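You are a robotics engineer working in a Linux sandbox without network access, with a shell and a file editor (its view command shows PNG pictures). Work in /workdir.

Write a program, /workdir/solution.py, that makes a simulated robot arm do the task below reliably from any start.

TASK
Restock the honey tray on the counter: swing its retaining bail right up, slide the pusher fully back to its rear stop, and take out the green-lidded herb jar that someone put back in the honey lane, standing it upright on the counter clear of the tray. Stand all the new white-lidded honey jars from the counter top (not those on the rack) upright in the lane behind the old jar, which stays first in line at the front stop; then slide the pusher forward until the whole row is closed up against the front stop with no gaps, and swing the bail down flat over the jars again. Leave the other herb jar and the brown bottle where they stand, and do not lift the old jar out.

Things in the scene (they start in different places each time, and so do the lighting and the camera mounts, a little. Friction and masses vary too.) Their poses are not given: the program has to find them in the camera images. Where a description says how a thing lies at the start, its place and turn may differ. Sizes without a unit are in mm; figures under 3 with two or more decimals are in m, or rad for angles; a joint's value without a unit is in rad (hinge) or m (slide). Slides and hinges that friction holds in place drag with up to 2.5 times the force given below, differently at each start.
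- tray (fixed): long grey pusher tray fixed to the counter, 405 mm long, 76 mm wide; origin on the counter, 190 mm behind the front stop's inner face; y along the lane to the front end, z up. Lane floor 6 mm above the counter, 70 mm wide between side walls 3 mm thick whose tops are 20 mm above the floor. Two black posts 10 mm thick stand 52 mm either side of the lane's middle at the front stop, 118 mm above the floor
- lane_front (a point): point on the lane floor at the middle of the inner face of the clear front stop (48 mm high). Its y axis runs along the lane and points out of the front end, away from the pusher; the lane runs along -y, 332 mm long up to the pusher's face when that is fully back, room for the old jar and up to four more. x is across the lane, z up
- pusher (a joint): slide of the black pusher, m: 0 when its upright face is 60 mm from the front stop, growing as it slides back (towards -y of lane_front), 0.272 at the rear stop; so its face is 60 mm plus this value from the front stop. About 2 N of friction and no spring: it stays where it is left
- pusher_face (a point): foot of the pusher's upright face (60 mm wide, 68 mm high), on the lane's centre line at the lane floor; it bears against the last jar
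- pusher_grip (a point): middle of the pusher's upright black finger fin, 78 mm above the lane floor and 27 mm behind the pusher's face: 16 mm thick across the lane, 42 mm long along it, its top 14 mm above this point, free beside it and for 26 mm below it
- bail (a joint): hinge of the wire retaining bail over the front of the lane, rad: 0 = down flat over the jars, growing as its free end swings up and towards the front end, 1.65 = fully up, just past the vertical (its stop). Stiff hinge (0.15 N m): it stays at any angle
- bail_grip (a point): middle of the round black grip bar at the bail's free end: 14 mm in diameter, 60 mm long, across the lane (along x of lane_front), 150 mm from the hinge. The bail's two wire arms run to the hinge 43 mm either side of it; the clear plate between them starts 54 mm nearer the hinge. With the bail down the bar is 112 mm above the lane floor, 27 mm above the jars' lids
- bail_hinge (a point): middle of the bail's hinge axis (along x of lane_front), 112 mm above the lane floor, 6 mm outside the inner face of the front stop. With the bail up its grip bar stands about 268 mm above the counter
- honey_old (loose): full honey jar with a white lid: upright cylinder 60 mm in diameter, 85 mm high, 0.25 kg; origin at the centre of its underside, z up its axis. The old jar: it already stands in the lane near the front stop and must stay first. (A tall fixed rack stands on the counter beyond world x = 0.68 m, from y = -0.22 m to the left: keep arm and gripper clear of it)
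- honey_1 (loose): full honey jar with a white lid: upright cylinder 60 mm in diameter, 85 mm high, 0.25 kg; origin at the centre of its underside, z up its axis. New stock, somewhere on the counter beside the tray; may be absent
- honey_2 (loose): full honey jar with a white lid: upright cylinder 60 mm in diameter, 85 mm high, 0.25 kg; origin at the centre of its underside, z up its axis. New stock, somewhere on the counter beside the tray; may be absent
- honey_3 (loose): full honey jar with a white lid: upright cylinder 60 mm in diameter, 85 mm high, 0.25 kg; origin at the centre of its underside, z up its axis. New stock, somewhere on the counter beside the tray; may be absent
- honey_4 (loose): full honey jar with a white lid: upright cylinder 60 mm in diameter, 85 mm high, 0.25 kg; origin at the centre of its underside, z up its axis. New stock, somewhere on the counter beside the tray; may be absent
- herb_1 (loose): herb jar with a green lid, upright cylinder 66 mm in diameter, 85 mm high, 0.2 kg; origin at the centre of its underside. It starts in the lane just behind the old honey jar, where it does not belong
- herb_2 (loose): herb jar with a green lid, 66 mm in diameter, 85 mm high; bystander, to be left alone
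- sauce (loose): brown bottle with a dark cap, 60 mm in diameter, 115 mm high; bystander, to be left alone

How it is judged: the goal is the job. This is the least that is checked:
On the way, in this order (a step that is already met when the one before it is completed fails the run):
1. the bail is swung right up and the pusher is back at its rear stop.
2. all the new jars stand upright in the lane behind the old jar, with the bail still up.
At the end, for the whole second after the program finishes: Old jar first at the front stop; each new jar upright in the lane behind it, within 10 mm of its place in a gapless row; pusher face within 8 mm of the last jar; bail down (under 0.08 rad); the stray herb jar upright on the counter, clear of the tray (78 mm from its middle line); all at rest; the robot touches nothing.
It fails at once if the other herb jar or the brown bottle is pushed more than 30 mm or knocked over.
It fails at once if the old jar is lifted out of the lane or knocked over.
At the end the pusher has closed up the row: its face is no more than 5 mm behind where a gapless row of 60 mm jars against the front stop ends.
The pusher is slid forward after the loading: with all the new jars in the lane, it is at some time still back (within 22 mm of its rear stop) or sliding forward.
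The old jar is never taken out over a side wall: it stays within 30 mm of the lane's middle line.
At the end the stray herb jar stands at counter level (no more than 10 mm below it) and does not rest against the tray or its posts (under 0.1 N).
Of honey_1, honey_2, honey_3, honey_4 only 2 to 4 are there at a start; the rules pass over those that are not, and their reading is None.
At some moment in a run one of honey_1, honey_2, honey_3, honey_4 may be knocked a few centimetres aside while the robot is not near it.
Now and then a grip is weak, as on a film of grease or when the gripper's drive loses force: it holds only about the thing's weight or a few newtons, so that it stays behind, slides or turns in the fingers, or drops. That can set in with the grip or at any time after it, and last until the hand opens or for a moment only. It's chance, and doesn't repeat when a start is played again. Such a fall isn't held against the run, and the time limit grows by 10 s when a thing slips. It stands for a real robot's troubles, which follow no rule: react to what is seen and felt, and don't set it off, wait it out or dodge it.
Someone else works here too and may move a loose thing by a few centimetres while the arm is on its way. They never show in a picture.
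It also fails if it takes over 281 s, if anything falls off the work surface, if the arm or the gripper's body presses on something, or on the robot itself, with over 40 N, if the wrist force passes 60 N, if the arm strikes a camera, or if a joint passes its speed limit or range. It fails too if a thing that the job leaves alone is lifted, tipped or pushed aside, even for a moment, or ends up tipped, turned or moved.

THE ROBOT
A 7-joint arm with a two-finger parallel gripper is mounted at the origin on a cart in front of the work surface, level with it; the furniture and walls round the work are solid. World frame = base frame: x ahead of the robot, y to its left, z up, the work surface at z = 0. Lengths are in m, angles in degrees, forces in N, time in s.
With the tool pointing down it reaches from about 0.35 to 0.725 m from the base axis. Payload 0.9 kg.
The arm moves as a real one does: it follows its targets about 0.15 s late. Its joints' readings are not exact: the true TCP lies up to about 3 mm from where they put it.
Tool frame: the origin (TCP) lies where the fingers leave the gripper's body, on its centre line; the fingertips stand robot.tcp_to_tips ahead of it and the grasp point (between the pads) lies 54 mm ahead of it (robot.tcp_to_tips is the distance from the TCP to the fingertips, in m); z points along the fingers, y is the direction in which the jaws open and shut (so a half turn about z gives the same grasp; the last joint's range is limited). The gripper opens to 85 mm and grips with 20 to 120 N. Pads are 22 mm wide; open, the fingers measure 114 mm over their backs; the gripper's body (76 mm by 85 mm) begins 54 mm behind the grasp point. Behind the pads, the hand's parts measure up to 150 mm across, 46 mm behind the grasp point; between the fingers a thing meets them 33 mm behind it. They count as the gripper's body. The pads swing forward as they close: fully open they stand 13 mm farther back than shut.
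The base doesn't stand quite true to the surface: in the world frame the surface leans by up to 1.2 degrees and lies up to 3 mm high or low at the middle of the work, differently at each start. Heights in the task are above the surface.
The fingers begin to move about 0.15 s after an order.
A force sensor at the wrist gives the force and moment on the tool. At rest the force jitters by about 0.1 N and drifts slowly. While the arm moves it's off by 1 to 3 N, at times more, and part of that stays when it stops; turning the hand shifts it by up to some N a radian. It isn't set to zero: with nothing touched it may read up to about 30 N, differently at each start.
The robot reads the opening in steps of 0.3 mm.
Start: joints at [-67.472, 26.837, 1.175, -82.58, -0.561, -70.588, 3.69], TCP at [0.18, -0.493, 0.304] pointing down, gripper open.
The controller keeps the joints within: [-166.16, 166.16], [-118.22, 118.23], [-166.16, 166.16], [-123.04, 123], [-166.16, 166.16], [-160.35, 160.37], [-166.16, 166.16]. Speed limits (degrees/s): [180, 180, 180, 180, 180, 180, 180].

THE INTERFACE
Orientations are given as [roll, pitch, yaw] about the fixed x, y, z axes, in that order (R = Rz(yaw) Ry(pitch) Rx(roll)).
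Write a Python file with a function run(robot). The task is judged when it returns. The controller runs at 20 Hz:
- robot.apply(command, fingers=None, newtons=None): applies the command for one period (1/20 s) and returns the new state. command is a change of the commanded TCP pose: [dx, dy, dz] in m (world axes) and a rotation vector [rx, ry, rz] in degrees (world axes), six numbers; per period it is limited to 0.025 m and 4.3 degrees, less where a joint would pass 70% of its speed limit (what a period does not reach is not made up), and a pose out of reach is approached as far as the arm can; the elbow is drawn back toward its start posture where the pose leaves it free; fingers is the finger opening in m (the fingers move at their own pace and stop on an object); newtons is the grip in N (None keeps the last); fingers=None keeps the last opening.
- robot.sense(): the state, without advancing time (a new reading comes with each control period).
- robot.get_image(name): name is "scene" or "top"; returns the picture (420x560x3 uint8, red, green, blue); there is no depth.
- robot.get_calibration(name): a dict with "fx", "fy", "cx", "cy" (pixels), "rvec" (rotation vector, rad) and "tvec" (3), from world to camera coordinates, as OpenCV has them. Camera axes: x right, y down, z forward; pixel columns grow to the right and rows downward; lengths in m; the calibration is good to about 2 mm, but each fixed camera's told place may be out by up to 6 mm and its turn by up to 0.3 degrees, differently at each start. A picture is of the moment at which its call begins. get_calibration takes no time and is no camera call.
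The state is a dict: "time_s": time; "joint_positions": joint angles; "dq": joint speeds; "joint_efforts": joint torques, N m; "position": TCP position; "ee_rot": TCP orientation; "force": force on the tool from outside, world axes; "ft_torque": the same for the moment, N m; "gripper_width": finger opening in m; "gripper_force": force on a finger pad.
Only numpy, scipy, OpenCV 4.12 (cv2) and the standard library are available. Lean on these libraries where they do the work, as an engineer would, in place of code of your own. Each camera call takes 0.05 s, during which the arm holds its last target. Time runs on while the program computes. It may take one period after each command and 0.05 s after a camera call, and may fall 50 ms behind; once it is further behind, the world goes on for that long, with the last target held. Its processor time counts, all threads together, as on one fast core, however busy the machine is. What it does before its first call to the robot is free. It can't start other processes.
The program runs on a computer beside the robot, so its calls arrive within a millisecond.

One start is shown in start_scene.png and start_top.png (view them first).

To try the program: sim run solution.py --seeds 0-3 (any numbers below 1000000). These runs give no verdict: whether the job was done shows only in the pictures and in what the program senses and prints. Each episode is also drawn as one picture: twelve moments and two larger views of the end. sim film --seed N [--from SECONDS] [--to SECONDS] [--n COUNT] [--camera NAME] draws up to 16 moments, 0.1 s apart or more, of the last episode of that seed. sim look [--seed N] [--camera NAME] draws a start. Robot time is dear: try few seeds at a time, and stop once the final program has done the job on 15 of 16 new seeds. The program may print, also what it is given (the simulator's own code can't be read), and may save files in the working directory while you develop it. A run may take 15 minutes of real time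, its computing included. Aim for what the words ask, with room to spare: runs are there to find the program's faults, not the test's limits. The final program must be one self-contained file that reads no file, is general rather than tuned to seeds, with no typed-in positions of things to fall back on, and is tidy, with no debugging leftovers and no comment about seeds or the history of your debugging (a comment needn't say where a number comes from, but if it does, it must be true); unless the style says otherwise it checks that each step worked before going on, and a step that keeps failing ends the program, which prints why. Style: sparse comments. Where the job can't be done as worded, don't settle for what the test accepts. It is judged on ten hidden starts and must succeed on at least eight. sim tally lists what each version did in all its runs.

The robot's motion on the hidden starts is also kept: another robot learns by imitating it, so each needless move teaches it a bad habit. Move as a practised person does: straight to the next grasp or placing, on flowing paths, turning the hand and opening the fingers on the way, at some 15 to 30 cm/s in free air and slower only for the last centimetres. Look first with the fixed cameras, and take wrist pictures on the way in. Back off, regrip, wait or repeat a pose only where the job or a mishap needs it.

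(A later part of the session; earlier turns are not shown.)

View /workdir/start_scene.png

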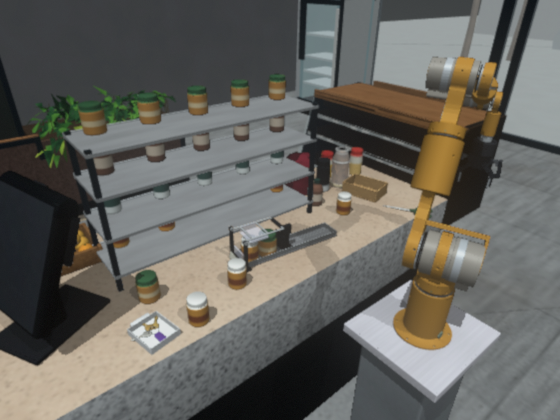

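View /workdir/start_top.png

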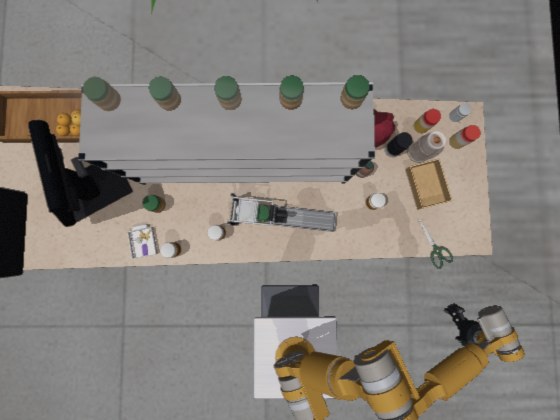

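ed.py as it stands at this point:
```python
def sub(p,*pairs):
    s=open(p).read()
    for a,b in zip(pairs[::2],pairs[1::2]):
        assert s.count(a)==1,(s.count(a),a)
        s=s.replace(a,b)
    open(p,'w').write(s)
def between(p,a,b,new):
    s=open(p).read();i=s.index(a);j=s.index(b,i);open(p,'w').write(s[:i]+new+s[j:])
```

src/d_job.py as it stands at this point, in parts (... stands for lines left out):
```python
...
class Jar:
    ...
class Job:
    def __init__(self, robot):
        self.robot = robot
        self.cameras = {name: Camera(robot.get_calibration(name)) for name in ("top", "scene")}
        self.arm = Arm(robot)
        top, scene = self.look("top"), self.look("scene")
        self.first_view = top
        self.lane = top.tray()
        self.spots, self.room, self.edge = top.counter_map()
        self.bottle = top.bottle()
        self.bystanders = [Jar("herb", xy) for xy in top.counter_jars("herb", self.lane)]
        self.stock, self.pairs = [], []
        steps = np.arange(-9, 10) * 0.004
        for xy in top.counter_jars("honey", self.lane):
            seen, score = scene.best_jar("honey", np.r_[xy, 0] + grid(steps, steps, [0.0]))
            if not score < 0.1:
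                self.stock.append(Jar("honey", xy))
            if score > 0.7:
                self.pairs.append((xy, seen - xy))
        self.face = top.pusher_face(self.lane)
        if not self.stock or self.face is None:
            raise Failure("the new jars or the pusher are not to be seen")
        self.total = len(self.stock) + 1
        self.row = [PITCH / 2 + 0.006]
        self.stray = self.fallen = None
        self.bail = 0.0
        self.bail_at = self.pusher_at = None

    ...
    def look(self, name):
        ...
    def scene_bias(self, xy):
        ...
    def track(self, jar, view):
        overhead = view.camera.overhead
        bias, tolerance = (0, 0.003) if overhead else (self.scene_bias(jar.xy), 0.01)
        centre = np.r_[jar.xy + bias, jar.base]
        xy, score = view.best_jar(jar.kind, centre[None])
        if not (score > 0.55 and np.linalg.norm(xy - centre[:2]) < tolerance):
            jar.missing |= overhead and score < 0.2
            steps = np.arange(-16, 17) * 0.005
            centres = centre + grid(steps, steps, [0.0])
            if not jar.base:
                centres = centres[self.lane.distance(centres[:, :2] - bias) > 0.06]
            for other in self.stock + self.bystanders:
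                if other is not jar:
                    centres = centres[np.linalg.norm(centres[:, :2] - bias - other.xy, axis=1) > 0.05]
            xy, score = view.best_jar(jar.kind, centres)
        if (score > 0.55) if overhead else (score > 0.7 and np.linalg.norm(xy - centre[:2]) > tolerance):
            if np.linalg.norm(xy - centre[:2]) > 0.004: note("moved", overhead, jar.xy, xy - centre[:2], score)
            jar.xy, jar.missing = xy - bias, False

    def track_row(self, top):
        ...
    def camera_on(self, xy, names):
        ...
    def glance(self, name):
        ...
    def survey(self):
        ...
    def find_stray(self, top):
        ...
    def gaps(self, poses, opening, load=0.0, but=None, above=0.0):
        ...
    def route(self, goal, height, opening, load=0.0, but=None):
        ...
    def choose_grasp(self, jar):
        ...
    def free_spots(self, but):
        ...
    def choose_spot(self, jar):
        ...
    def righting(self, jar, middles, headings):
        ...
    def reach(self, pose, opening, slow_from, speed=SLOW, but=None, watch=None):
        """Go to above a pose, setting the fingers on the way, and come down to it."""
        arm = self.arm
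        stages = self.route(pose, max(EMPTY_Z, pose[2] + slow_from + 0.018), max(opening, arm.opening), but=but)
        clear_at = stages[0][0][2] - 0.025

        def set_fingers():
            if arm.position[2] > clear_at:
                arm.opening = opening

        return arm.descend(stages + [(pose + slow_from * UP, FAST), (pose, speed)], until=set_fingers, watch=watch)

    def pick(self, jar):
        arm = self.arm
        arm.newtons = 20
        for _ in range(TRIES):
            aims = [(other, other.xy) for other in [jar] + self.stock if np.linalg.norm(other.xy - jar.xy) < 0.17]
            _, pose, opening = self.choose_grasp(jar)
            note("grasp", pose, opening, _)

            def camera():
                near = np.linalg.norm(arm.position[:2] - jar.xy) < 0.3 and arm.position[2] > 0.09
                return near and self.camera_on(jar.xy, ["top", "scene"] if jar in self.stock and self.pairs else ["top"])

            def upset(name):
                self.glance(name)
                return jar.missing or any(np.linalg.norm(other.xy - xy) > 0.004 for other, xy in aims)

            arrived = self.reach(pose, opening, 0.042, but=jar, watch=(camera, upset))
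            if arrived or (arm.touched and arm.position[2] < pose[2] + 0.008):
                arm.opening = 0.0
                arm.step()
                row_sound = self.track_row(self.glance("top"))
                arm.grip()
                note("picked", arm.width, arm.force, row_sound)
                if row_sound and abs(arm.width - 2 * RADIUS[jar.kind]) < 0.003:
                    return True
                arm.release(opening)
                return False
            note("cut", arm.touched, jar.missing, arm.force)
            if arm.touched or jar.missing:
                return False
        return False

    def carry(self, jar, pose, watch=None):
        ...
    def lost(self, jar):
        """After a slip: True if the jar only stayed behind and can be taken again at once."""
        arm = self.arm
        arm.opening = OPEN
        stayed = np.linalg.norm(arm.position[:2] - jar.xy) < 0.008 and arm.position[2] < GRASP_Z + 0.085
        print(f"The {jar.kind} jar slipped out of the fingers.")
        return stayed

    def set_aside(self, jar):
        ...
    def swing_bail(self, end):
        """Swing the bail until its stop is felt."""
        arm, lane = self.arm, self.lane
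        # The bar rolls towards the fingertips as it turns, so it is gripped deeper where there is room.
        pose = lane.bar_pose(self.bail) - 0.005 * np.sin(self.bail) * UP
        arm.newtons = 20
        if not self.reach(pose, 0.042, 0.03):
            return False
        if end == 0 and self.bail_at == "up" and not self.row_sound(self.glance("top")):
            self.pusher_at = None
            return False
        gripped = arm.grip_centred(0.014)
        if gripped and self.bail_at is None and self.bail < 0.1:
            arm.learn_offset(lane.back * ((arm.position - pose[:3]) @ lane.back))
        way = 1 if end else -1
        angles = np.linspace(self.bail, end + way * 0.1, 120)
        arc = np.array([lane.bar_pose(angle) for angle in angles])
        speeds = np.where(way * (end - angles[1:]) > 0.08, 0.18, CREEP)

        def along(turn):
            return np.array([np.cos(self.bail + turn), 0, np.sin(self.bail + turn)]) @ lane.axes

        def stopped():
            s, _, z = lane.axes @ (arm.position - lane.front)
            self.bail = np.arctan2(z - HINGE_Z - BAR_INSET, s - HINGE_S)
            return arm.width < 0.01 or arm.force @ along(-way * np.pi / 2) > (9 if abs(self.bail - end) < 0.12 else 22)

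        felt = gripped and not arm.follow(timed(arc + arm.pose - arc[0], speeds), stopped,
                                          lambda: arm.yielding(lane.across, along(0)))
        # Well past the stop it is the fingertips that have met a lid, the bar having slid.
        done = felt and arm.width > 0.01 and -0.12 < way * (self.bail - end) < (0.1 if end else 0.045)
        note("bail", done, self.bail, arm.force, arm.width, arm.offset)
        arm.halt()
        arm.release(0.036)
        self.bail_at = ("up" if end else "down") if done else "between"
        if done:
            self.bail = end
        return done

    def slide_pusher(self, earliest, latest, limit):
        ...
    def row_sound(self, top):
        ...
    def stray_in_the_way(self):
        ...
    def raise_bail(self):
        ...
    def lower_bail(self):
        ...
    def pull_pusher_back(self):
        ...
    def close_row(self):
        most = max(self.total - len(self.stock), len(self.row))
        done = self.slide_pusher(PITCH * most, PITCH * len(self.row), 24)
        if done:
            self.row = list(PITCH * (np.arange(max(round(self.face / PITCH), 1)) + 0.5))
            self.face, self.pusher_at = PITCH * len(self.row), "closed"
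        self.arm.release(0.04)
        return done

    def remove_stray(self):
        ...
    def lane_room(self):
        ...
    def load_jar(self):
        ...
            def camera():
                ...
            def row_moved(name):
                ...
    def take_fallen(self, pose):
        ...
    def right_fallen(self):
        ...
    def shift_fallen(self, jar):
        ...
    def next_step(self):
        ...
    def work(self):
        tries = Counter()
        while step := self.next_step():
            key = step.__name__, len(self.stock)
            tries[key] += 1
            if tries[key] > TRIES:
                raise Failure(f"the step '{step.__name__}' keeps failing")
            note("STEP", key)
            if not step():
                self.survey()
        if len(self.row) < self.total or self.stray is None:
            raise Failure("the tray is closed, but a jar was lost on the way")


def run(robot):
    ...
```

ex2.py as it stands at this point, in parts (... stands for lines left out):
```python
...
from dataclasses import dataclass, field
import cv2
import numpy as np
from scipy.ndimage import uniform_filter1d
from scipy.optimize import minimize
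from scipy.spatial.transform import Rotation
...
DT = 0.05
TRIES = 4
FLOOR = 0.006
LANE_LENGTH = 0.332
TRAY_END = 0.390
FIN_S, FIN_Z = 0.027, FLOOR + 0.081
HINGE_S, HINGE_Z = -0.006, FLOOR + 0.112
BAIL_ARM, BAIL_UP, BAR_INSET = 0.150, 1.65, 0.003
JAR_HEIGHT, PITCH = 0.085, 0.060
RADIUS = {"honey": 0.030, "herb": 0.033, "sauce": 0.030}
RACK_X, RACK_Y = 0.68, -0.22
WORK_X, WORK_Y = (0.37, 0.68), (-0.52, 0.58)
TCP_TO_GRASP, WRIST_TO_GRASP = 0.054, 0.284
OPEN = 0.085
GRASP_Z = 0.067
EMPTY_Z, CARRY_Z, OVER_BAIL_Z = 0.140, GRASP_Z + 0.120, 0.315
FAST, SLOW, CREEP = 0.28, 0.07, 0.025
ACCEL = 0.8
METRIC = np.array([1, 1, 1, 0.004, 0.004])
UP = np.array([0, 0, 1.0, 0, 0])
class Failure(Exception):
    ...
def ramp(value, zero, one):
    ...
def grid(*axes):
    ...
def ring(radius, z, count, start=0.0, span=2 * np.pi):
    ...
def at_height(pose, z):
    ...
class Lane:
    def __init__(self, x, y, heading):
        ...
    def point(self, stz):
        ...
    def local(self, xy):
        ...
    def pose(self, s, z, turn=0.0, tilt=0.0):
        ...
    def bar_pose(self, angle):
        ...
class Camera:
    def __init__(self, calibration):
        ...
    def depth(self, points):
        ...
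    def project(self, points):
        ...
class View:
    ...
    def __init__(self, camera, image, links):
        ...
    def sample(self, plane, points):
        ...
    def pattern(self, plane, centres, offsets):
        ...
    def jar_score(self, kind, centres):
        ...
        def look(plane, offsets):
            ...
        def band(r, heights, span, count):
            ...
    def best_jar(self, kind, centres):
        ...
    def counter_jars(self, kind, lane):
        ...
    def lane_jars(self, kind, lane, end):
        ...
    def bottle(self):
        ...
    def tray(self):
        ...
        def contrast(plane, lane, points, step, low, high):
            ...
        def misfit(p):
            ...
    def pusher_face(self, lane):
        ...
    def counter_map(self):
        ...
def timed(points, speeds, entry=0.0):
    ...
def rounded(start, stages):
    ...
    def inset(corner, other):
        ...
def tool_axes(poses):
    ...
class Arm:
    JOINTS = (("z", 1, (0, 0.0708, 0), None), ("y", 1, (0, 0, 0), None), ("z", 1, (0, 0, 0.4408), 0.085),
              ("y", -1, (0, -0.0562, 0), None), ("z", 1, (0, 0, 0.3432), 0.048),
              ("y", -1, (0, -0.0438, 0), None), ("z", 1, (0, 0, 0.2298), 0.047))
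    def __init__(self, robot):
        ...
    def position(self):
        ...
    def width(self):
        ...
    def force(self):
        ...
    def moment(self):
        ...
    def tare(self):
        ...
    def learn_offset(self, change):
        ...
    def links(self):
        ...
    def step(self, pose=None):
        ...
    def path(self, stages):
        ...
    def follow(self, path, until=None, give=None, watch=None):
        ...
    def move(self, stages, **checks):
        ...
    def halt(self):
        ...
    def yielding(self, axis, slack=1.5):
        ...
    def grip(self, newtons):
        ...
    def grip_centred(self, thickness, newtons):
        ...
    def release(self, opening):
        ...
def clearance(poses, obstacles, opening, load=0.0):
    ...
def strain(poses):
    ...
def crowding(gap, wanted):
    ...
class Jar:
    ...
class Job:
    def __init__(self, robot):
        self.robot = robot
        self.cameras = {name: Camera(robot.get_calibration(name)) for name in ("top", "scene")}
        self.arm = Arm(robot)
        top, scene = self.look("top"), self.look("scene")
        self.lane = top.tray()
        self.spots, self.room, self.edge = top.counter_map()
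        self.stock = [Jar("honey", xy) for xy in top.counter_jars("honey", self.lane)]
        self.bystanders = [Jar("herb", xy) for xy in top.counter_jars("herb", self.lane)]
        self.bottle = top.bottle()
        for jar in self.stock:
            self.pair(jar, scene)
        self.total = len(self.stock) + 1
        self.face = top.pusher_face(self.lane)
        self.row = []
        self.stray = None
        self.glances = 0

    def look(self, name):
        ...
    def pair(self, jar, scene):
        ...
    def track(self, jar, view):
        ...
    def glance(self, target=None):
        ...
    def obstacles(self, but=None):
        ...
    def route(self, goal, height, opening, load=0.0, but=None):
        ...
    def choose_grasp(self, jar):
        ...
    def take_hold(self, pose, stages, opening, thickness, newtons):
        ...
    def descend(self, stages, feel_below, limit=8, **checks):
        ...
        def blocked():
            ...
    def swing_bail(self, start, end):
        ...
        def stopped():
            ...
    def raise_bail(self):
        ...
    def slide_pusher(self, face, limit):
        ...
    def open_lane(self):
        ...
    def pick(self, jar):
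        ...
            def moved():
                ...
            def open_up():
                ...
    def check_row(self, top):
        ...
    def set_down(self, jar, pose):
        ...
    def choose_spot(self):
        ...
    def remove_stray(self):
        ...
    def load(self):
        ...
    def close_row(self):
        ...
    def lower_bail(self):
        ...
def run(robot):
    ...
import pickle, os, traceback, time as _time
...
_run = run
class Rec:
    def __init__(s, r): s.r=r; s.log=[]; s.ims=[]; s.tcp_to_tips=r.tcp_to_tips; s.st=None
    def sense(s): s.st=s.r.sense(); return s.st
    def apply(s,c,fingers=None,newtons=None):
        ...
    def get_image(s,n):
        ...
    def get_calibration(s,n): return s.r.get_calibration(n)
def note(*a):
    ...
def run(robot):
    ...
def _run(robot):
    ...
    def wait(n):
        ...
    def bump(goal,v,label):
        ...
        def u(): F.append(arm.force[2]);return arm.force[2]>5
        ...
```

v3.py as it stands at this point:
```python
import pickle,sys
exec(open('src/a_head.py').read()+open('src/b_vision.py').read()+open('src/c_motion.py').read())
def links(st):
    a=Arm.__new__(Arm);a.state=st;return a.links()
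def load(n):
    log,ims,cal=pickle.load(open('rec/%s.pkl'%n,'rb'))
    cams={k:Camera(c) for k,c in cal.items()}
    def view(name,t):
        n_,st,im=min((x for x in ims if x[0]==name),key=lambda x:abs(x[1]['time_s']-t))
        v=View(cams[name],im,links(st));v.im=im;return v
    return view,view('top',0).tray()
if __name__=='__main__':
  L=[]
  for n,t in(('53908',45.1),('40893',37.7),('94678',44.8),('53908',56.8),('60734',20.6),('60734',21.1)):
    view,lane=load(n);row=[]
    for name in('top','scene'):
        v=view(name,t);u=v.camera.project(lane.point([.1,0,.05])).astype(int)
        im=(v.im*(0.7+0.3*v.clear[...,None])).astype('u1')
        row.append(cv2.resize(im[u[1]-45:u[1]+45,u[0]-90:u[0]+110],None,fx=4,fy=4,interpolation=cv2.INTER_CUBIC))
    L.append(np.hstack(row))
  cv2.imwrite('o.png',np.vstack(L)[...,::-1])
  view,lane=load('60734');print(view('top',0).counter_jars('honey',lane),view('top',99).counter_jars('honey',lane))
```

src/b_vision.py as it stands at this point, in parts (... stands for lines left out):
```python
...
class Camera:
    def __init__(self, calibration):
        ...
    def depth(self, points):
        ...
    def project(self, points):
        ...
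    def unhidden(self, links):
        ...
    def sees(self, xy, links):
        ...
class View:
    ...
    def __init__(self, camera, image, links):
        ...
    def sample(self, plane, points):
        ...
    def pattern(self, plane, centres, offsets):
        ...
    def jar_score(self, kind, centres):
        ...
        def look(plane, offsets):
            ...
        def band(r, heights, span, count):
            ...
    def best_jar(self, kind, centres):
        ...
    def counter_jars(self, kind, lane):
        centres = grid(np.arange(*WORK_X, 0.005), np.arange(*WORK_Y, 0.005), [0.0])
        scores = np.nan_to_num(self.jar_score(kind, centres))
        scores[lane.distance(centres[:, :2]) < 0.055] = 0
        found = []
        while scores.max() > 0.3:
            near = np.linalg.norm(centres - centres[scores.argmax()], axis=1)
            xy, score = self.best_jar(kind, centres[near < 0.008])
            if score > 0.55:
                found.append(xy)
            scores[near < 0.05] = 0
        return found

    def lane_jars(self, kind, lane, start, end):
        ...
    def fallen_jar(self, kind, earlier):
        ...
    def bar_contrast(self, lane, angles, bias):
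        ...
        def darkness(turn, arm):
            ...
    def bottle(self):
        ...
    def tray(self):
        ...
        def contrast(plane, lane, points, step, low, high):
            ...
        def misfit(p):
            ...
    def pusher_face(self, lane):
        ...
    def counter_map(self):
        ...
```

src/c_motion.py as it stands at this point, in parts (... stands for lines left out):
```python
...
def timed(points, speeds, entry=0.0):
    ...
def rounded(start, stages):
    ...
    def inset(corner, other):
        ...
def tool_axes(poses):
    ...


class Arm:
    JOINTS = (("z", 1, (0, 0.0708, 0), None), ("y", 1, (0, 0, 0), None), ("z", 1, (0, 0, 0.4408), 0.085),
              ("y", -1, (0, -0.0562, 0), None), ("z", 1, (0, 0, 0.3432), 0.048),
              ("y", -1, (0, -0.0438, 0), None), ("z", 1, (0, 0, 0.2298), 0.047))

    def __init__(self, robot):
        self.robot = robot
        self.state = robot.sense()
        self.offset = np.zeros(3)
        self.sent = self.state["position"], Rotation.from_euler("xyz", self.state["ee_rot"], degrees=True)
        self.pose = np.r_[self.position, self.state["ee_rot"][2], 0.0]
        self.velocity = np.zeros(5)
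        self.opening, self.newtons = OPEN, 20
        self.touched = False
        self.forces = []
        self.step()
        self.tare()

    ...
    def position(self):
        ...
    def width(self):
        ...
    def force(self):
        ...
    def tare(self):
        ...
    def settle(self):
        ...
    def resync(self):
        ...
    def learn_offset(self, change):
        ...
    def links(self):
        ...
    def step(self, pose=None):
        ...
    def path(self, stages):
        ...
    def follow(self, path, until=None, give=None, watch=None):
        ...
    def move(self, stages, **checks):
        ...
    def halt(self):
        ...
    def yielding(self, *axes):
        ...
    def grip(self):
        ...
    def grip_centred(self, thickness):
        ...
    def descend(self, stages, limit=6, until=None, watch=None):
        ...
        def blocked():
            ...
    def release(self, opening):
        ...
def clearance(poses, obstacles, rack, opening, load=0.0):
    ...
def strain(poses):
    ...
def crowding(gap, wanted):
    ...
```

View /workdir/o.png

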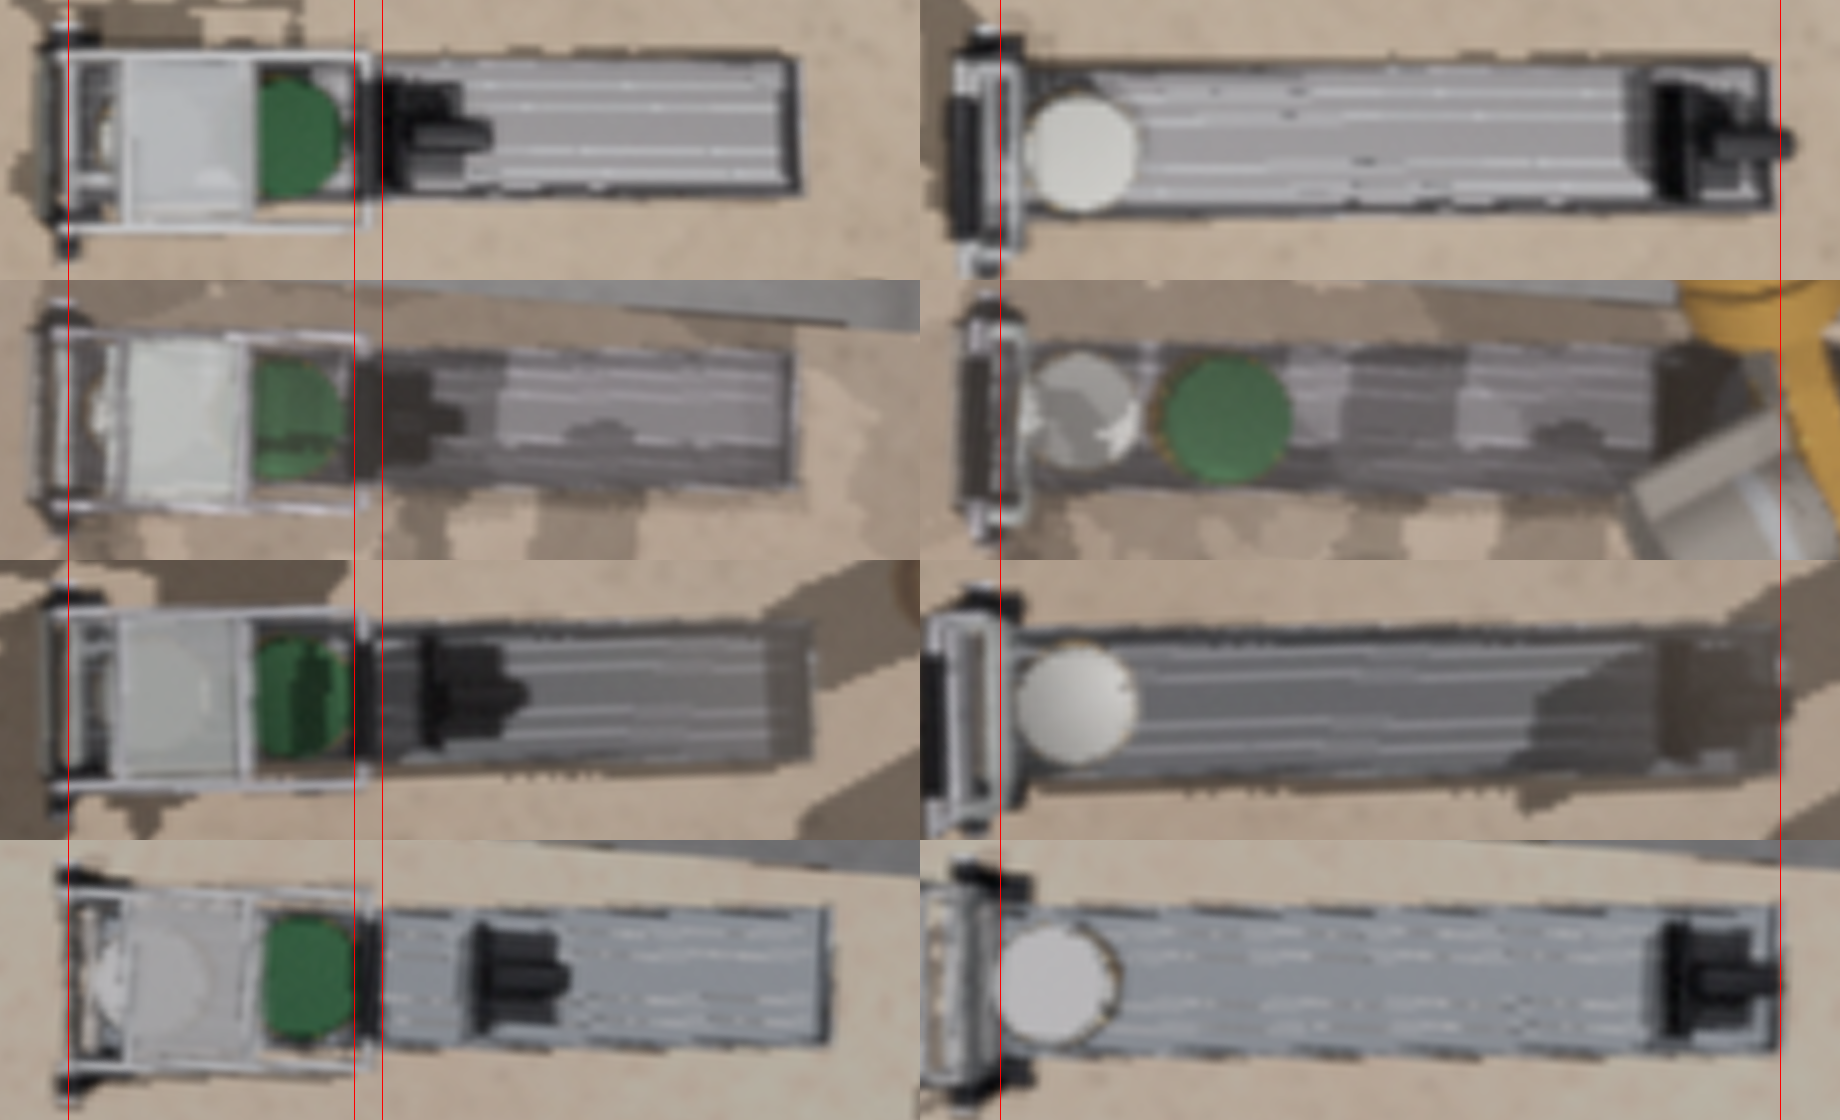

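```bash
cd /workdir; python3 - <<'E'
from ed import *
p='src/d_job.py'
between(p,'        self.stock, self.pairs = [], []','        self.face = top.pusher_face(self.lane)\n','''        self.stock = [Jar("honey", xy) for xy in top.counter_jars("honey", self.lane)]
        self.pairs = []
        steps = np.arange(-9, 10) * 0.004
        for jar in self.stock:
            seen, score = scene.best_jar("honey", np.r_[jar.xy, 0] + grid(steps, steps, [0.0]))
            if score > 0.7:
                self.pairs.append((jar.xy, seen - jar.xy))
''')
between(p,'        arm = self.arm\n        arm.opening = OPEN\n        stayed','        return stayed','''        arm = self.arm
        print(f"The {jar.kind} jar slipped out of the fingers.")
        stayed = np.linalg.norm(arm.position[:2] - jar.xy) < 0.008 and arm.position[2] < GRASP_Z + 0.085
        arm.opening = OPEN if stayed else 0.04
''')
sub(p,'''        if done:
            self.row = list(''','''        if done:
            print(f"The row closed up {self.face * 1000:.0f} mm behind the front stop.")
            self.row = list(''',
'''            if not step():
''','''            if not step():
                print(f"The step '{step.__name__}' did not go as planned; looking again.")
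''',
'''        if done:
            self.bail = end
''','''        if done:
            print(f"The bail met its stop at {self.bail:.2f} rad.")
            self.bail = end
''',
'''            if np.linalg.norm(xy - centre[:2]) > 0.004: note(''','''            if np.linalg.norm(xy - centre[:2]) > 0.004: note(''',
'stretch','stretch') if False else None
sub(p,'''        if done:
            self.row = list(''','''        if done:
            print(f"The row closed up {self.face * 1000:.0f} mm behind the front stop.")
            self.row = list(''',
'''            if not step():
''','''            if not step():
                print(f"The step '{step.__name__}' did not go as planned; looking again.")
''',
'''        if done:
            self.bail = end
''','''        if done:
            print(f"The bail met its stop at {self.bail:.2f} rad.")
            self.bail = end
''')
sub('src/b_vision.py','            if score > 0.55:\n                found','            if score > 0.6 or (kind == "herb" and score > 0.45):\n                found')
between('src/c_motion.py','    JOINTS =','    def __init__','''    # Per joint: its axis and sense, the link that follows, and that link's radius if it can hide anything.
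    JOINTS = (("z", 1, (0, 0.0708, 0), None), ("y", 1, (0, 0, 0), None),
              ("z", 1, (0, 0, 0.4408), 0.085), ("y", -1, (0, -0.0562, 0), None),
              ("z", 1, (0, 0, 0.3432), 0.048), ("y", -1, (0, -0.0438, 0), None),
              ("z", 1, (0, 0, 0.2298), 0.047))

''')
E
cat > build.sh <<'E'
cat src/[a-d]_*.py | grep -v 'note(' > solution.py; cat src/[a-e]_*.py > dev.py; python3 -m py_compile solution.py; awk 'length>120{print FILENAME": "FNR}' solution.py
E
sh build.sh; cat > v9.py <<'E'
exec(open('v3.py').read().split("if __name__")[0])
import glob
V=[]
for f in glob.glob('data/*.pkl'):
    d=pickle.load(open(f,'rb'));V.append(View(Camera(d['top_cal']),d['top'][0],[]))
for f in glob.glob('rec/*.pkl'):
    try: V.append(load(f[4:9])[0]('top',0))
    except Exception: pass
for v in V:
    lane=v.tray();C=grid(np.arange(*WORK_X, 0.005), np.arange(*WORK_Y, 0.005), [0.0]);out=[]
    for k in('honey','herb'):
        s=np.nan_to_num(v.jar_score(k,C));s[lane.distance(C[:,:2])<.055]=0;J=v.counter_jars(k,lane)
        for x in J: s[np.linalg.norm(C[:,:2]-x,axis=1)<.05]=0
        out+=[len(J),min([v.best_jar(k,np.r_[x,0][None])[1] for x in J]+[1]),s.max()]
    print(np.round(out,2),v.bottle() is not None,round(v.pusher_face(lane),3),end=' | ')
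E
python3 v9.py; sed -n '/the job$/,$p' solution.py
```

```text
solution.py: 840
solution.py: 845
solution.py: 873
solution.py: 1112
[2.   0.91 0.22 1.   0.96 0.14] True 0.175 | [4.   0.87 0.22 1.   0.97 0.15] True 0.208 | [4.   0.93 0.25 1.   0.93 0.12] True 0.2 | [4.   0.93 0.23 1.   0.96 0.14] True 0.172 | [4.   0.93 0.27 1.   0.98 0.12] True 0.187 | [3.   0.93 0.26 1.   0.97 0.16] True 0.174 | [4.   0.85 0.21 1.   0.76 0.05] True 0.176 | [4.   0.94 0.28 1.   0.86 0.08] True 0.19 | [4.   0.98 0.29 1.   0.97 0.14] True 0.2 | [4.   0.93 0.24 1.   0.95 0.13] True 0.165 | [3.   0.96 0.37 1.   0.97 0.19] True 0.147 | [4.   0.83 0.3  1.   0.98 0.13] True 0.152 | [4.   0.93 0.26 1.   0.87 0.11] True 0.187 | [4.   0.9  0.28 1.   0.86 0.11] True 0.198 | [3.   0.9  0.23 1.   0.87 0.05] True 0.169 | [3.   0.83 0.21 1.   0.93 0.14] True 0.192 | [3.   0.91 0.22 1.   0.97 0.15] True 0.178 | [4.   0.94 0.27 1.   0.97 0.13] True 0.188 | [2.   0.96 0.3  1.   0.99 0.14] True 0.154 | [2.   0.86 0.23 1.   0.96 0.14] True 0.198 | [2.   0.92 0.27 1.   0.96 0.09] True 0.168 | [2.   0.96 0.31 1.   0.83 0.04] True 0.15 | [4.   0.96 0.31 1.   0.97 0.16] True 0.19 | [4.   0.93 0.24 1.   0.95 0.13] True 0.165 | [4.   0.98 0.29 1.   0.97 0.14] True 0.2 | [4.   0.93 0.27 1.   0.97 0.12] True 0.187 | [4.   0.93 0.25 1.   0.93 0.12] True 0.2 | [3.   0.88 0.35 1.   0.97 0.04] True 0.179 | [2.   0.89 0.24 1.   0.96 0.05] True 0.162 | [4.   0.93 0.2  1.   0.95 0.14] True 0.15 | [4.   0.95 0.27 1.   0.92 0.13] True 0.197 | [3.   0.91 0.22 1.   0.97 0.15] True 0.178 | [4.   0.93 0.26 1.   0.87 0.11] True 0.187 | [4.   0.94 0.27 1.   0.97 0.13] True 0.188 | # ---------------------------------------------------------------- the job

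@dataclass(eq=False)
class Jar:
    kind: str
    xy: np.ndarray
    base: float = 0.0
    heading: float = 0.0
    missing: bool = False


class Job:
    def __init__(self, robot):
        self.robot = robot
        self.cameras = {name: Camera(robot.get_calibration(name)) for name in ("top", "scene")}
        self.arm = Arm(robot)
        top, scene = self.look("top"), self.look("scene")
        self.first_view = top
        self.lane = top.tray()
        self.spots, self.room, self.edge = top.counter_map()
        self.bottle = top.bottle()
        self.bystanders = [Jar("herb", xy) for xy in top.counter_jars("herb", self.lane)]
        self.stock = [Jar("honey", xy) for xy in top.counter_jars("honey", self.lane)]
        self.pairs = []
        steps = np.arange(-9, 10) * 0.004
        for jar in self.stock:
            seen, score = scene.best_jar("honey", np.r_[jar.xy, 0] + grid(steps, steps, [0.0]))
            if score > 0.7:
                self.pairs.append((jar.xy, seen - jar.xy))
        self.face = top.pusher_face(self.lane)
        if not self.stock or self.face is None:
            raise Failure("the new jars or the pusher are not to be seen")
        self.total = len(self.stock) + 1
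        self.row = [PITCH / 2 + 0.006]
        self.stray = self.fallen = None
        self.bail = 0.0
        self.bail_at = self.pusher_at = None

    # Keeping track of things

    def look(self, name):
        return View(self.cameras[name], self.robot.get_image(name), self.arm.links())

    def scene_bias(self, xy):
        """Where the scene camera puts a place, relative to where the top camera does."""
        if not self.pairs:
            return np.zeros(2)
        places, biases = map(np.array, zip(*self.pairs))
        return np.average(biases, 0, 1 / (((places - xy) ** 2).sum(1) + 1e-4))

    def track(self, jar, view):
        overhead = view.camera.overhead
        bias, tolerance = (0, 0.003) if overhead else (self.scene_bias(jar.xy), 0.01)
        centre = np.r_[jar.xy + bias, jar.base]
        xy, score = view.best_jar(jar.kind, centre[None])
        if not (score > 0.55 and np.linalg.norm(xy - centre[:2]) < tolerance):
            jar.missing |= overhead and score < 0.2
            steps = np.arange(-16, 17) * 0.005
            centres = centre + grid(steps, steps, [0.0])
            if not jar.base:
                centres = centres[self.lane.distance(centres[:, :2] - bias) > 0.06]
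            for other in self.stock + self.bystanders:
                if other is not jar:
                    centres = centres[np.linalg.norm(centres[:, :2] - bias - other.xy, axis=1) > 0.05]
            xy, score = view.best_jar(jar.kind, centres)
        if (score > 0.55) if overhead else (score > 0.7 and np.linalg.norm(xy - centre[:2]) > tolerance):
            jar.xy, jar.missing = xy - bias, False

    def track_row(self, top):
        """Update the last jar in the lane; False if its place is in plain view and it has gone."""
        lane, last = self.lane, self.row[-1]
        if np.isnan(top.best_jar("honey", lane.point([[last, 0, FLOOR]]))[1]):
            return True
        # The raised bail may cover much of the old jar, so only a clear sight of that one counts.
        only_old = len(self.row) == 1
        peaks = top.lane_jars("honey", lane, max(last - 0.03, 0.026), min(last + 0.09, LANE_LENGTH - 0.024))
        found = [(lane.local(xy)[0], score) for xy, score in peaks if score > 0.4 or not only_old]
        if found:
            self.row[-1] = max(found, key=lambda peak: peak[1] + 0.15 * (abs(peak[0] - last) < 0.012))[0]
        return only_old or bool(found)

    def camera_on(self, xy, names):
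        links = self.arm.links()
        return next((name for name in names if self.cameras[name].sees(xy, links)), None)

    def glance(self, name):
        view = self.look(name)
        for jar in self.stock:
            self.track(jar, view)
        if view.camera.overhead and self.stray:
            self.track(self.stray, view)
        return view

    def survey(self):
        """After a mishap: draw the arm out of the way and find everything afresh."""
        arm, lane = self.arm, self.lane
        bearing = np.clip(np.degrees(np.arctan2(arm.pose[1], arm.pose[0])), -35, 35)
        aside = np.r_[0.31 * direction(bearing), 0.29, np.clip(arm.pose[3], bearing - 90, bearing + 90), 0]
        arm.newtons = 20
        arm.move(self.route(aside, aside[2], arm.opening))
        arm.settle()
        arm.resync()
        top, scene = self.look("top"), self.look("scene")
        if self.bail_at != "up":
            angles = np.linspace(0, BAIL_UP, 100)
            contrast = top.bar_contrast(lane, angles, [0, 0])
            self.bail = angles[np.argmax(contrast + scene.bar_contrast(lane, angles, self.scene_bias(lane.front[:2])))]
            return
        if self.pusher_at != "back":
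            self.face = top.pusher_face(lane) or self.face
        self.stock = [Jar("honey", xy) for xy in top.counter_jars("honey", lane)]
        self.find_stray(top)
        peaks = top.lane_jars("honey", lane, 0.084, max(self.face - 0.024, 0.09))
        count, expected = len(self.row) - 1, max(self.total - 1 - len(self.stock), 0)
        self.fallen = None
        for kind, lacking in (("honey", count < expected), ("herb", not self.stray)):
            found = lacking and top.fallen_jar(kind, self.first_view)
            if found and not self.fallen:
                self.fallen = Jar(kind, found[0], FLOOR * (lane.distance(found[0]) < 0.05), found[1])
        if not self.fallen or self.fallen.kind == "herb":
            count = max(count, sum(score > 0.25 for _, score in peaks))
        self.row[1:] = sorted(lane.local(xy)[0] for xy, _ in peaks[:min(count, expected)])

    def find_stray(self, top):
        lane = self.lane
        herbs = [Jar("herb", xy, FLOOR) for xy, score in top.lane_jars("herb", lane, 0.08, self.face - 0.024)
                 if score > 0.45]
        herbs = herbs or [Jar("herb", xy) for xy in top.counter_jars("herb", lane)
                          if all(np.linalg.norm(xy - other.xy) > 0.055 for other in self.bystanders)]
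        self.stray = herbs[0] if herbs else None

    # Planning

    def gaps(self, poses, opening, load=0.0, but=None, above=0.0):
        """Clearance of the hand at each pose from everything that stands higher than `above`."""
        jars = [jar for jar in self.stock + self.bystanders + [self.stray] if jar and jar is not but]
        things = [[*jar.xy, RADIUS[jar.kind], jar.base + JAR_HEIGHT] for jar in jars]
        if self.bottle is not None:
            things.append([*self.bottle, RADIUS["sauce"], 0.115])
        parts = [(s, 0, 0.03, FLOOR + JAR_HEIGHT) for s in self.row] + [(self.face + 0.02, 0, 0.03, 0.098)]
        parts += [(HINGE_S, t, 0.008, 0.126) for t in (-0.052, 0.052)]
        parts += [(HINGE_S + arm * np.cos(self.bail), t, 0.013, HINGE_Z + arm * np.sin(self.bail) + 0.008)
                  for arm, t in grid([0.09, BAIL_ARM], [-0.034, 0, 0.034])]
        if poses[..., 2].min() < 0.05 and not (but and but.base):
            parts += [(s, 0, 0.04, 0.026) for s in np.linspace(0.02, TRAY_END - 0.03, 9)]
        things += [[*self.lane.point([s, t, 0])[:2], radius, top] for s, t, radius, top in parts]
        rack = np.array([RACK_X, RACK_Y]) - self.arm.offset[:2]
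        return clearance(poses, [thing for thing in things if thing[3] > above], rack, opening, load)

    def route(self, goal, height, opening, load=0.0, but=None):
        """Stages up from where the hand is, past the bail and the rack, to `height` above the goal."""
        arm, lane = self.arm, self.lane
        start = arm.pose + arm.velocity * np.linalg.norm(arm.velocity * METRIC) / ACCEL * 0.7
        at_bar = np.linalg.norm(start[:3] - lane.bar_pose(self.bail)[:3]) < 0.04
        start = at_height(start, max(start[2] + 0.045 * at_bar, height if load else EMPTY_Z))
        end = at_height(goal, height)
        straight = np.linspace(start, end, 4)
        routes = [straight]
        for inward, lift, pace in grid([0, 0.03, 0.06], [0, 0.05, 0.12, 0.2], [0, -0.3, 0.3])[1:]:
            poses = straight.copy()
            poses[1:3, 0] -= inward
            poses[1:3, 2] = np.minimum(poses[1:3, 2] + lift, OVER_BAIL_Z + 0.05 * bool(load))
            poses[1:3, 3:] += pace * (end - start)[3:]
            routes.append(poses)
        s0, s1 = lane.local(start[:2])[0], lane.local(end[:2])[0]
        if min(s0, s1) < 0.03 < max(s0, s1) and self.bail_at == "up":
            for t, half, turn in grid([-0.16, -0.135, -0.11, 0.11, 0.135, 0.16], [0.03, 0.06], [0, 40, 80]):
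                gate = lane.point(grid(-0.012 + np.sign(s1 - s0) * np.array([-half, half]), [t], [height]))
                way = np.r_[0, np.cumsum(np.linalg.norm(np.diff([start[:3], *gate, end[:3]], axis=0), axis=1))]
                poses = start + np.outer(way / way[-1], end - start)
                poses[1:3, :3] = gate
                if turn:
                    poses[1:3, 3] = lane.yaw - turn
                routes.append(poses)
        routes = np.array(routes)
        u = np.linspace(0, 1, 6, endpoint=False)[:, None, None, None]
        samples = routes[:, :-1] * (1 - u) + routes[:, 1:] * u
        gaps = self.gaps(samples, opening, load, but, above=0.1)
        tight = crowding(gaps, 0.03)
        cost = np.linalg.norm(np.diff(routes, axis=1) * METRIC, axis=2).sum(1)
        cost += 1.5 * tight.max((0, 2)) + tight.mean((0, 2)) + strain(samples).max((0, 2))
        if load:
            cost += 4 * np.maximum(self.edge + 0.03 - routes[:, 1:3, 0].min(1), 0)
            cost += 2 * np.maximum(routes[..., 2].max(1) - start[2], 0)
        best = cost.argmin()
        return [(pose, FAST) for pose in (routes[best] if best else (start, end))]

    def choose_grasp(self, jar):
        """(cost, pose, opening) of the grasp with room to spare that needs least turning to face the lane."""
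        options = grid([0], [0]) if jar.base else grid(np.arange(-140, 61, 10), [0, 10, 18, 26])
        poses = np.c_[np.tile([*jar.xy, jar.base + GRASP_Z], (len(options), 1)), options + [self.lane.yaw, 0]]
        way_in = poses + np.array([0, 0.05, 0.12])[:, None, None] * UP
        effort = abs(options) @ [0.002, 0.008] + strain(way_in).max(0)
        choices = []
        for opening, risk in ((OPEN, 0), (2 * RADIUS[jar.kind] + 0.016, 0.15)):
            cost = effort + risk + 1.5 * crowding(self.gaps(way_in, opening, but=jar).min(0), 0.025)
            choices.append((cost.min(), poses[cost.argmin()], opening))
        return min(choices, key=lambda choice: choice[0])

    def free_spots(self, but):
        """Places on the counter where a jar fits, and a cost for how cramped each is."""
        others = [jar.xy for jar in self.stock + [self.stray] if jar and jar is not but]
        room = np.min([self.room] + [np.linalg.norm(self.spots - xy, axis=1) - 0.07 for xy in others], 0)
        off_tray = self.lane.distance(self.spots)
        fits = (room > 0.048) & (off_tray > 0.105)
        if not fits.any():
            raise Failure("there is no free place on the counter")
        return self.spots[fits], (1.5 * crowding(room, 0.075) + 4 * crowding(off_tray, 0.13))[fits]

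    def choose_spot(self, jar):
        """The pose in which to stand the held jar on the counter, beside the tray if there is room."""
        spots, cost = self.free_spots(jar)
        s, t = self.lane.local(spots).T
        cost += np.linalg.norm(spots - self.arm.pose[:2], axis=1) + 5 * np.maximum(0.07 - s, 0) + (abs(t) < 0.1)
        k, turn = grid(np.argsort(cost)[:60], [0, 30, 60, 90]).T
        poses = np.c_[spots[k], np.full(len(k), GRASP_Z), self.lane.yaw - turn, np.full(len(k), self.arm.pose[4])]
        cost = cost[k] + 0.001 * turn + strain(poses) + crowding(self.gaps(poses, OPEN, RADIUS[jar.kind], jar), 0.03)
        return poses[cost.argmin()]

    def righting(self, jar, middles, headings):
        """Poses (grasp, ..., set down) that stand a lying jar up where it is, and their cost."""
        options = []
        for sign in (1, -1):
            yaw = wrapped(headings + 90 * (1 + sign))
            grasp = np.c_[middles + 0.03 * direction(headings), 0 * yaw + RADIUS[jar.kind] + 0.003, yaw, 0 * yaw + 50 * sign]
            stand = np.c_[middles, 0 * yaw + JAR_HEIGHT - 0.012, yaw, 0 * yaw - 40 * sign]
            poses = np.array([grasp, grasp + 0.05 * UP, grasp + 0.12 * UP, (grasp + stand) / 2 + 0.10 * UP,
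                              stand + 0.07 * UP, stand])
            wrist_y = (poses[..., :3] - WRIST_TO_GRASP * tool_axes(poses)[2])[..., 1]
            cost = 1.5 * crowding(self.gaps(poses, OPEN), 0.025) + strain(poses) + 10 * np.maximum(abs(wrist_y) - 0.54, 0)
            options.append((poses, cost.max(0) + 0.0005 * abs(yaw - self.arm.pose[3])))
        (a, cost_a), (b, cost_b) = options
        return np.where((cost_a < cost_b)[:, None], a, b), np.minimum(cost_a, cost_b)

    # Handling

    def reach(self, pose, opening, slow_from, speed=SLOW, but=None, watch=None):
        """Go to above a pose, setting the fingers on the way, and come down to it."""
        arm = self.arm
        stages = self.route(pose, max(EMPTY_Z, pose[2] + slow_from + 0.018), max(opening, arm.opening), but=but)
        clear_at = stages[0][0][2] - 0.025

        def set_fingers():
            if arm.position[2] > clear_at:
                arm.opening = opening

        return arm.descend(stages + [(pose + slow_from * UP, FAST), (pose, speed)], until=set_fingers, watch=watch)

    def pick(self, jar):
        arm = self.arm
        arm.newtons = 20
        for _ in range(TRIES):
            aims = [(other, other.xy) for other in [jar] + self.stock if np.linalg.norm(other.xy - jar.xy) < 0.17]
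            _, pose, opening = self.choose_grasp(jar)

            def camera():
                near = np.linalg.norm(arm.position[:2] - jar.xy) < 0.3 and arm.position[2] > 0.09
                return near and self.camera_on(jar.xy, ["top", "scene"] if jar in self.stock and self.pairs else ["top"])

            def upset(name):
                self.glance(name)
                return jar.missing or any(np.linalg.norm(other.xy - xy) > 0.004 for other, xy in aims)

            arrived = self.reach(pose, opening, 0.042, but=jar, watch=(camera, upset))
            if arrived or (arm.touched and arm.position[2] < pose[2] + 0.008):
                arm.opening = 0.0
                arm.step()
                row_sound = self.track_row(self.glance("top"))
                arm.grip()
                if row_sound and abs(arm.width - 2 * RADIUS[jar.kind]) < 0.003:
                    return True
                arm.release(opening)
                return False
            if arm.touched or jar.missing:
                return False
        return False

    def carry(self, jar, pose, watch=None):
        """Take the held jar to a pose until it is felt to stand: 'down', 'lost', 'blocked' or 'changed'."""
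        arm = self.arm
        thinnest = 2 * RADIUS[jar.kind] - 0.006
        stages = self.route(pose, CARRY_Z, arm.width, RADIUS[jar.kind], jar)
        stages += [(pose + 0.042 * UP, FAST), (pose + 0.012 * UP, SLOW), (pose - 0.025 * UP, CREEP)]
        ended = arm.descend(stages, until=lambda: arm.width < thinnest, watch=watch)
        if arm.width < thinnest:
            return "lost"
        if arm.touched and np.linalg.norm(arm.position - pose[:3]) > 0.04:
            return "blocked"
        return "down" if arm.touched or ended else "changed"

    def lost(self, jar):
        """After a slip: True if the jar only stayed behind and can be taken again at once."""
        arm = self.arm
        print(f"The {jar.kind} jar slipped out of the fingers.")
        stayed = np.linalg.norm(arm.position[:2] - jar.xy) < 0.008 and arm.position[2] < GRASP_Z + 0.085
        arm.opening = OPEN if stayed else 0.04
        return stayed

    def set_aside(self, jar):
        pose = self.choose_spot(jar)
        outcome = self.carry(jar, pose)
        if outcome == "blocked":
            raise Failure(f"the {jar.kind} jar cannot be put down")
        if outcome == "lost":
            return self.lost(jar)
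        jar.xy, jar.base = pose[:2], 0.0
        self.arm.release(OPEN)
        return True

    def swing_bail(self, end):
        """Swing the bail until its stop is felt."""
        arm, lane = self.arm, self.lane
        # The bar rolls towards the fingertips as it turns, so it is gripped deeper where there is room.
        pose = lane.bar_pose(self.bail) - 0.005 * np.sin(self.bail) * UP
        arm.newtons = 20
        if not self.reach(pose, 0.042, 0.03):
            return False
        if end == 0 and self.bail_at == "up" and not self.row_sound(self.glance("top")):
            self.pusher_at = None
            return False
        gripped = arm.grip_centred(0.014)
        if gripped and self.bail_at is None and self.bail < 0.1:
            arm.learn_offset(lane.back * ((arm.position - pose[:3]) @ lane.back))
        way = 1 if end else -1
        angles = np.linspace(self.bail, end + way * 0.1, 120)
        arc = np.array([lane.bar_pose(angle) for angle in angles])
        speeds = np.where(way * (end - angles[1:]) > 0.08, 0.18, CREEP)

        def along(turn):
            return np.array([np.cos(self.bail + turn), 0, np.sin(self.bail + turn)]) @ lane.axes

        def stopped():
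            s, _, z = lane.axes @ (arm.position - lane.front)
            self.bail = np.arctan2(z - HINGE_Z - BAR_INSET, s - HINGE_S)
            return arm.width < 0.01 or arm.force @ along(-way * np.pi / 2) > (9 if abs(self.bail - end) < 0.12 else 22)

        felt = gripped and not arm.follow(timed(arc + arm.pose - arc[0], speeds), stopped,
                                          lambda: arm.yielding(lane.across, along(0)))
        # Well past the stop it is the fingertips that have met a lid, the bar having slid.
        done = felt and arm.width > 0.01 and -0.12 < way * (self.bail - end) < (0.1 if end else 0.045)
        arm.halt()
        arm.release(0.036)
        self.bail_at = ("up" if end else "down") if done else "between"
        if done:
            print(f"The bail met its stop at {self.bail:.2f} rad.")
            self.bail = end
        return done

    def slide_pusher(self, earliest, latest, limit):
        """Slide the pusher until it is felt to stop, which is expected between two places of its face."""
        arm, lane = self.arm, self.lane
        pose = lane.pose(self.face + FIN_S, FIN_Z)
        arm.newtons = 20 + limit / 4
        if not self.reach(pose, 0.046, 0.03):
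            return False
        gripped = arm.grip_centred(0.016)
        if gripped:
            arm.learn_offset(lane.across * ((arm.position - pose[:3]) @ lane.across))
        way = 1 if latest == LANE_LENGTH else -1
        travel = np.r_[lane.back, 0, 0] * way
        start = arm.pose
        stages = [(start + travel * max(way * (earliest - self.face) - 0.015, 0), 0.17),
                  (start + travel * (way * (latest - self.face) + 0.02), CREEP)]
        felt = gripped and not arm.move(stages, until=lambda: arm.width < 0.011 or arm.force @ travel[:3] < -limit,
                                        give=lambda: arm.yielding(lane.across, UP[:3]))
        self.face += (arm.position - start[:3]) @ lane.back
        done = felt and arm.width > 0.011 and way * (self.face - earliest) > -0.012
        self.pusher_at = "between"
        arm.halt()
        arm.opening = 0.046
        return done

    def row_sound(self, top):
        """Whether the picture agrees that the row stands closed up and the stray jar stands clear."""
        lane = self.lane
        scores = [top.best_jar("honey", lane.point(grid([s], [-0.005, 0.005], [FLOOR])))[1] for s in self.row[1:]]
        face = top.pusher_face(lane)
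        open_end = face is not None and face > PITCH * len(self.row) + 0.008
        return not (open_end or any(score < 0.1 for score in scores) or self.stray_in_the_way())

    def stray_in_the_way(self):
        return self.stray is not None and (self.stray.missing or self.lane.distance(self.stray.xy) < 0.088)

    # Steps: each returns whether it went as planned

    def raise_bail(self):
        if not self.swing_bail(BAIL_UP):
            return False
        self.face = self.look("top").pusher_face(self.lane) or self.face
        return True

    def lower_bail(self):
        if not self.swing_bail(0):
            return False
        self.arm.move([(self.arm.pose + 0.07 * UP, FAST)])
        return True

    def pull_pusher_back(self):
        done = self.slide_pusher(LANE_LENGTH, LANE_LENGTH, 14)
        if done:
            self.face, self.pusher_at = LANE_LENGTH, "back"
            if not self.stray:
                top = self.glance("top")
                self.find_stray(top)
                self.track_row(top)
        self.arm.release(0.046)
        return done and self.stray is not None

    def close_row(self):
        most = max(self.total - len(self.stock), len(self.row))
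        done = self.slide_pusher(PITCH * most, PITCH * len(self.row), 24)
        if done:
            print(f"The row closed up {self.face * 1000:.0f} mm behind the front stop.")
            self.row = list(PITCH * (np.arange(max(round(self.face / PITCH), 1)) + 0.5))
            self.face, self.pusher_at = PITCH * len(self.row), "closed"
        self.arm.release(0.04)
        return done

    def remove_stray(self):
        return self.pick(self.stray) and self.set_aside(self.stray)

    def lane_room(self):
        return LANE_LENGTH - self.row[-1] - 1.5 * PITCH

    def load_jar(self):
        arm, lane = self.arm, self.lane
        jar = min(self.stock, key=lambda jar: self.choose_grasp(jar)[0] + np.linalg.norm(jar.xy - arm.pose[:2]))
        if not self.pick(jar):
            return False
        outcome = "changed"
        while outcome == "changed" and self.lane_room() > 0.008:
            last = self.row[-1]
            entry = last + PITCH + min(0.011, self.lane_room() / 2)

            pose = lane.pose(entry, FLOOR + GRASP_Z, tilt=arm.pose[4])

            def camera():
                near = 0.1 < np.linalg.norm(arm.position[:2] - pose[:2]) < 0.25 and arm.position[2] > 0.16
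                return near and self.camera_on(lane.point([last, 0, 0])[:2], ["top"])

            def row_moved(name):
                self.track_row(self.look(name))
                return abs(self.row[-1] - last) > 0.005

            outcome = self.carry(jar, pose, (camera, row_moved))
        if outcome == "lost":
            return self.lost(jar)
        if outcome != "down":
            self.set_aside(jar)
            return False
        self.stock.remove(jar)
        # A full lane has little to spare, so each jar is slid up to leave room for those to come.
        wanted = LANE_LENGTH - PITCH / 2 - len(self.stock) * PITCH - 0.028
        wanted = max(wanted, PITCH * (len(self.row) + 0.5) + 0.002)
        if self.stock and entry - wanted > 0.003:
            ahead = arm.pose + 0.0035 * UP
            stages = [(ahead, 0.05), (ahead - np.r_[lane.back, 0, 0] * (entry - wanted), 0.04)]
            if not arm.move(stages, until=lambda: arm.force @ lane.back > 10):
                arm.halt()
        arm.release(0.076)
        self.row.append(lane.local(arm.position[:2])[0])
        for k in range(len(self.row) - 2, -1, -1):
            self.row[k] = min(self.row[k], self.row[k + 1] - PITCH)
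        return True

    def take_fallen(self, pose):
        arm = self.arm
        arm.newtons = 40
        if not self.reach(pose, OPEN, 0.06, CREEP, but=self.fallen):
            if arm.position[2] > pose[2] + 0.016:
                return False
            arm.move([(arm.pose + 0.007 * UP, SLOW)])
        arm.grip()
        if abs(arm.width - 2 * RADIUS[self.fallen.kind]) < 0.005:
            return True
        arm.release(OPEN)
        return False

    def right_fallen(self):
        """Stand a fallen jar up where it lies or, if there is no room for that, move it to where there is."""
        arm, jar = self.arm, self.fallen
        poses, cost = self.righting(jar, jar.xy[None], np.array([jar.heading]))
        if cost[0] > 0.8 or self.lane.distance(jar.xy) < 0.085 or jar.xy[0] < self.edge + 0.04:
            self.shift_fallen(jar)
        elif self.take_fallen(poses[0, 0]):
            *way, stand = poses[2:, 0]
            stages = [(pose, 0.2) for pose in way] + [(stand + 0.03 * UP, 0.2), (stand - 0.025 * UP, CREEP)]
            arm.descend(stages, until=lambda: arm.width < 0.05)
            arm.release(OPEN)
        self.survey()
        return True

    def shift_fallen(self, jar):
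        arm, z = self.arm, RADIUS[jar.kind] + 0.003
        on_walls = abs(direction(jar.heading) @ self.lane.across[:2]) > 0.5
        height = z + (0.026 if on_walls else 0.01) * bool(jar.base)
        grasps = grid(jar.xy[:1], jar.xy[1:], [height], wrapped(jar.heading + np.array([0, 180])), [0, -15, 15, -30, 30])
        gaps = self.gaps(grasps + np.array([0, 0.04, 0.08, 0.12])[:, None, None] * UP, OPEN, but=jar).min(0)
        effort = 0.005 * abs(grasps[:, 4]) + 0.0005 * abs(grasps[:, 3] - arm.pose[3]) + strain(grasps)
        grasp = grasps[np.argmin(effort + crowding(gaps, 0.025) + 9 * (gaps < -0.004))]
        if gaps.max() < -0.004:
            raise Failure(f"a {jar.kind} jar has fallen where the hand cannot get at it")
        spots, cramped = self.free_spots(jar)
        k, turn = grid(np.arange(0, len(spots), 1 + len(spots) // 100), np.arange(-180, 180, 30)).T
        lay = np.c_[spots[k], np.full(len(k), z), grasp[3] + turn, np.full(len(k), grasp[4])]
        cost = 3 * self.righting(jar, spots[k], jar.heading + turn)[1] + cramped[k] + strain(lay)
        cost += crowding(self.gaps(lay, OPEN), 0.025) + 0.3 * np.linalg.norm((lay - grasp) * METRIC, axis=1)
        if self.take_fallen(grasp):
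            self.carry(jar, lay[cost.argmin()])
            arm.release(OPEN)

    def next_step(self):
        unsorted = self.fallen or self.stock or self.stray_in_the_way()
        if not unsorted and self.pusher_at == "closed":
            return None if self.bail_at == "down" else self.lower_bail
        if self.bail_at != "up":
            return self.raise_bail
        if not unsorted:
            return self.close_row
        if self.pusher_at != "back" and self.stock:
            return self.pull_pusher_back
        if self.fallen:
            return self.right_fallen
        if self.stray_in_the_way():
            return self.remove_stray
        return self.load_jar if self.lane_room() > 0.008 else self.close_row

    def work(self):
        tries = Counter()
        while step := self.next_step():
            key = step.__name__, len(self.stock)
            tries[key] += 1
            if tries[key] > TRIES:
                raise Failure(f"the step '{step.__name__}' keeps failing")
            if not step():
                print(f"The step '{step.__name__}' did not go as planned; looking again.")
                self.survey()
        if len(self.row) < self.total or self.stray is None:
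            raise Failure("the tray is closed, but a jar was lost on the way")


def run(robot):
    try:
        Job(robot).work()
        print("The tray is restocked.")
    except Failure as failure:
        print(f"Stopped: {failure}.")
```

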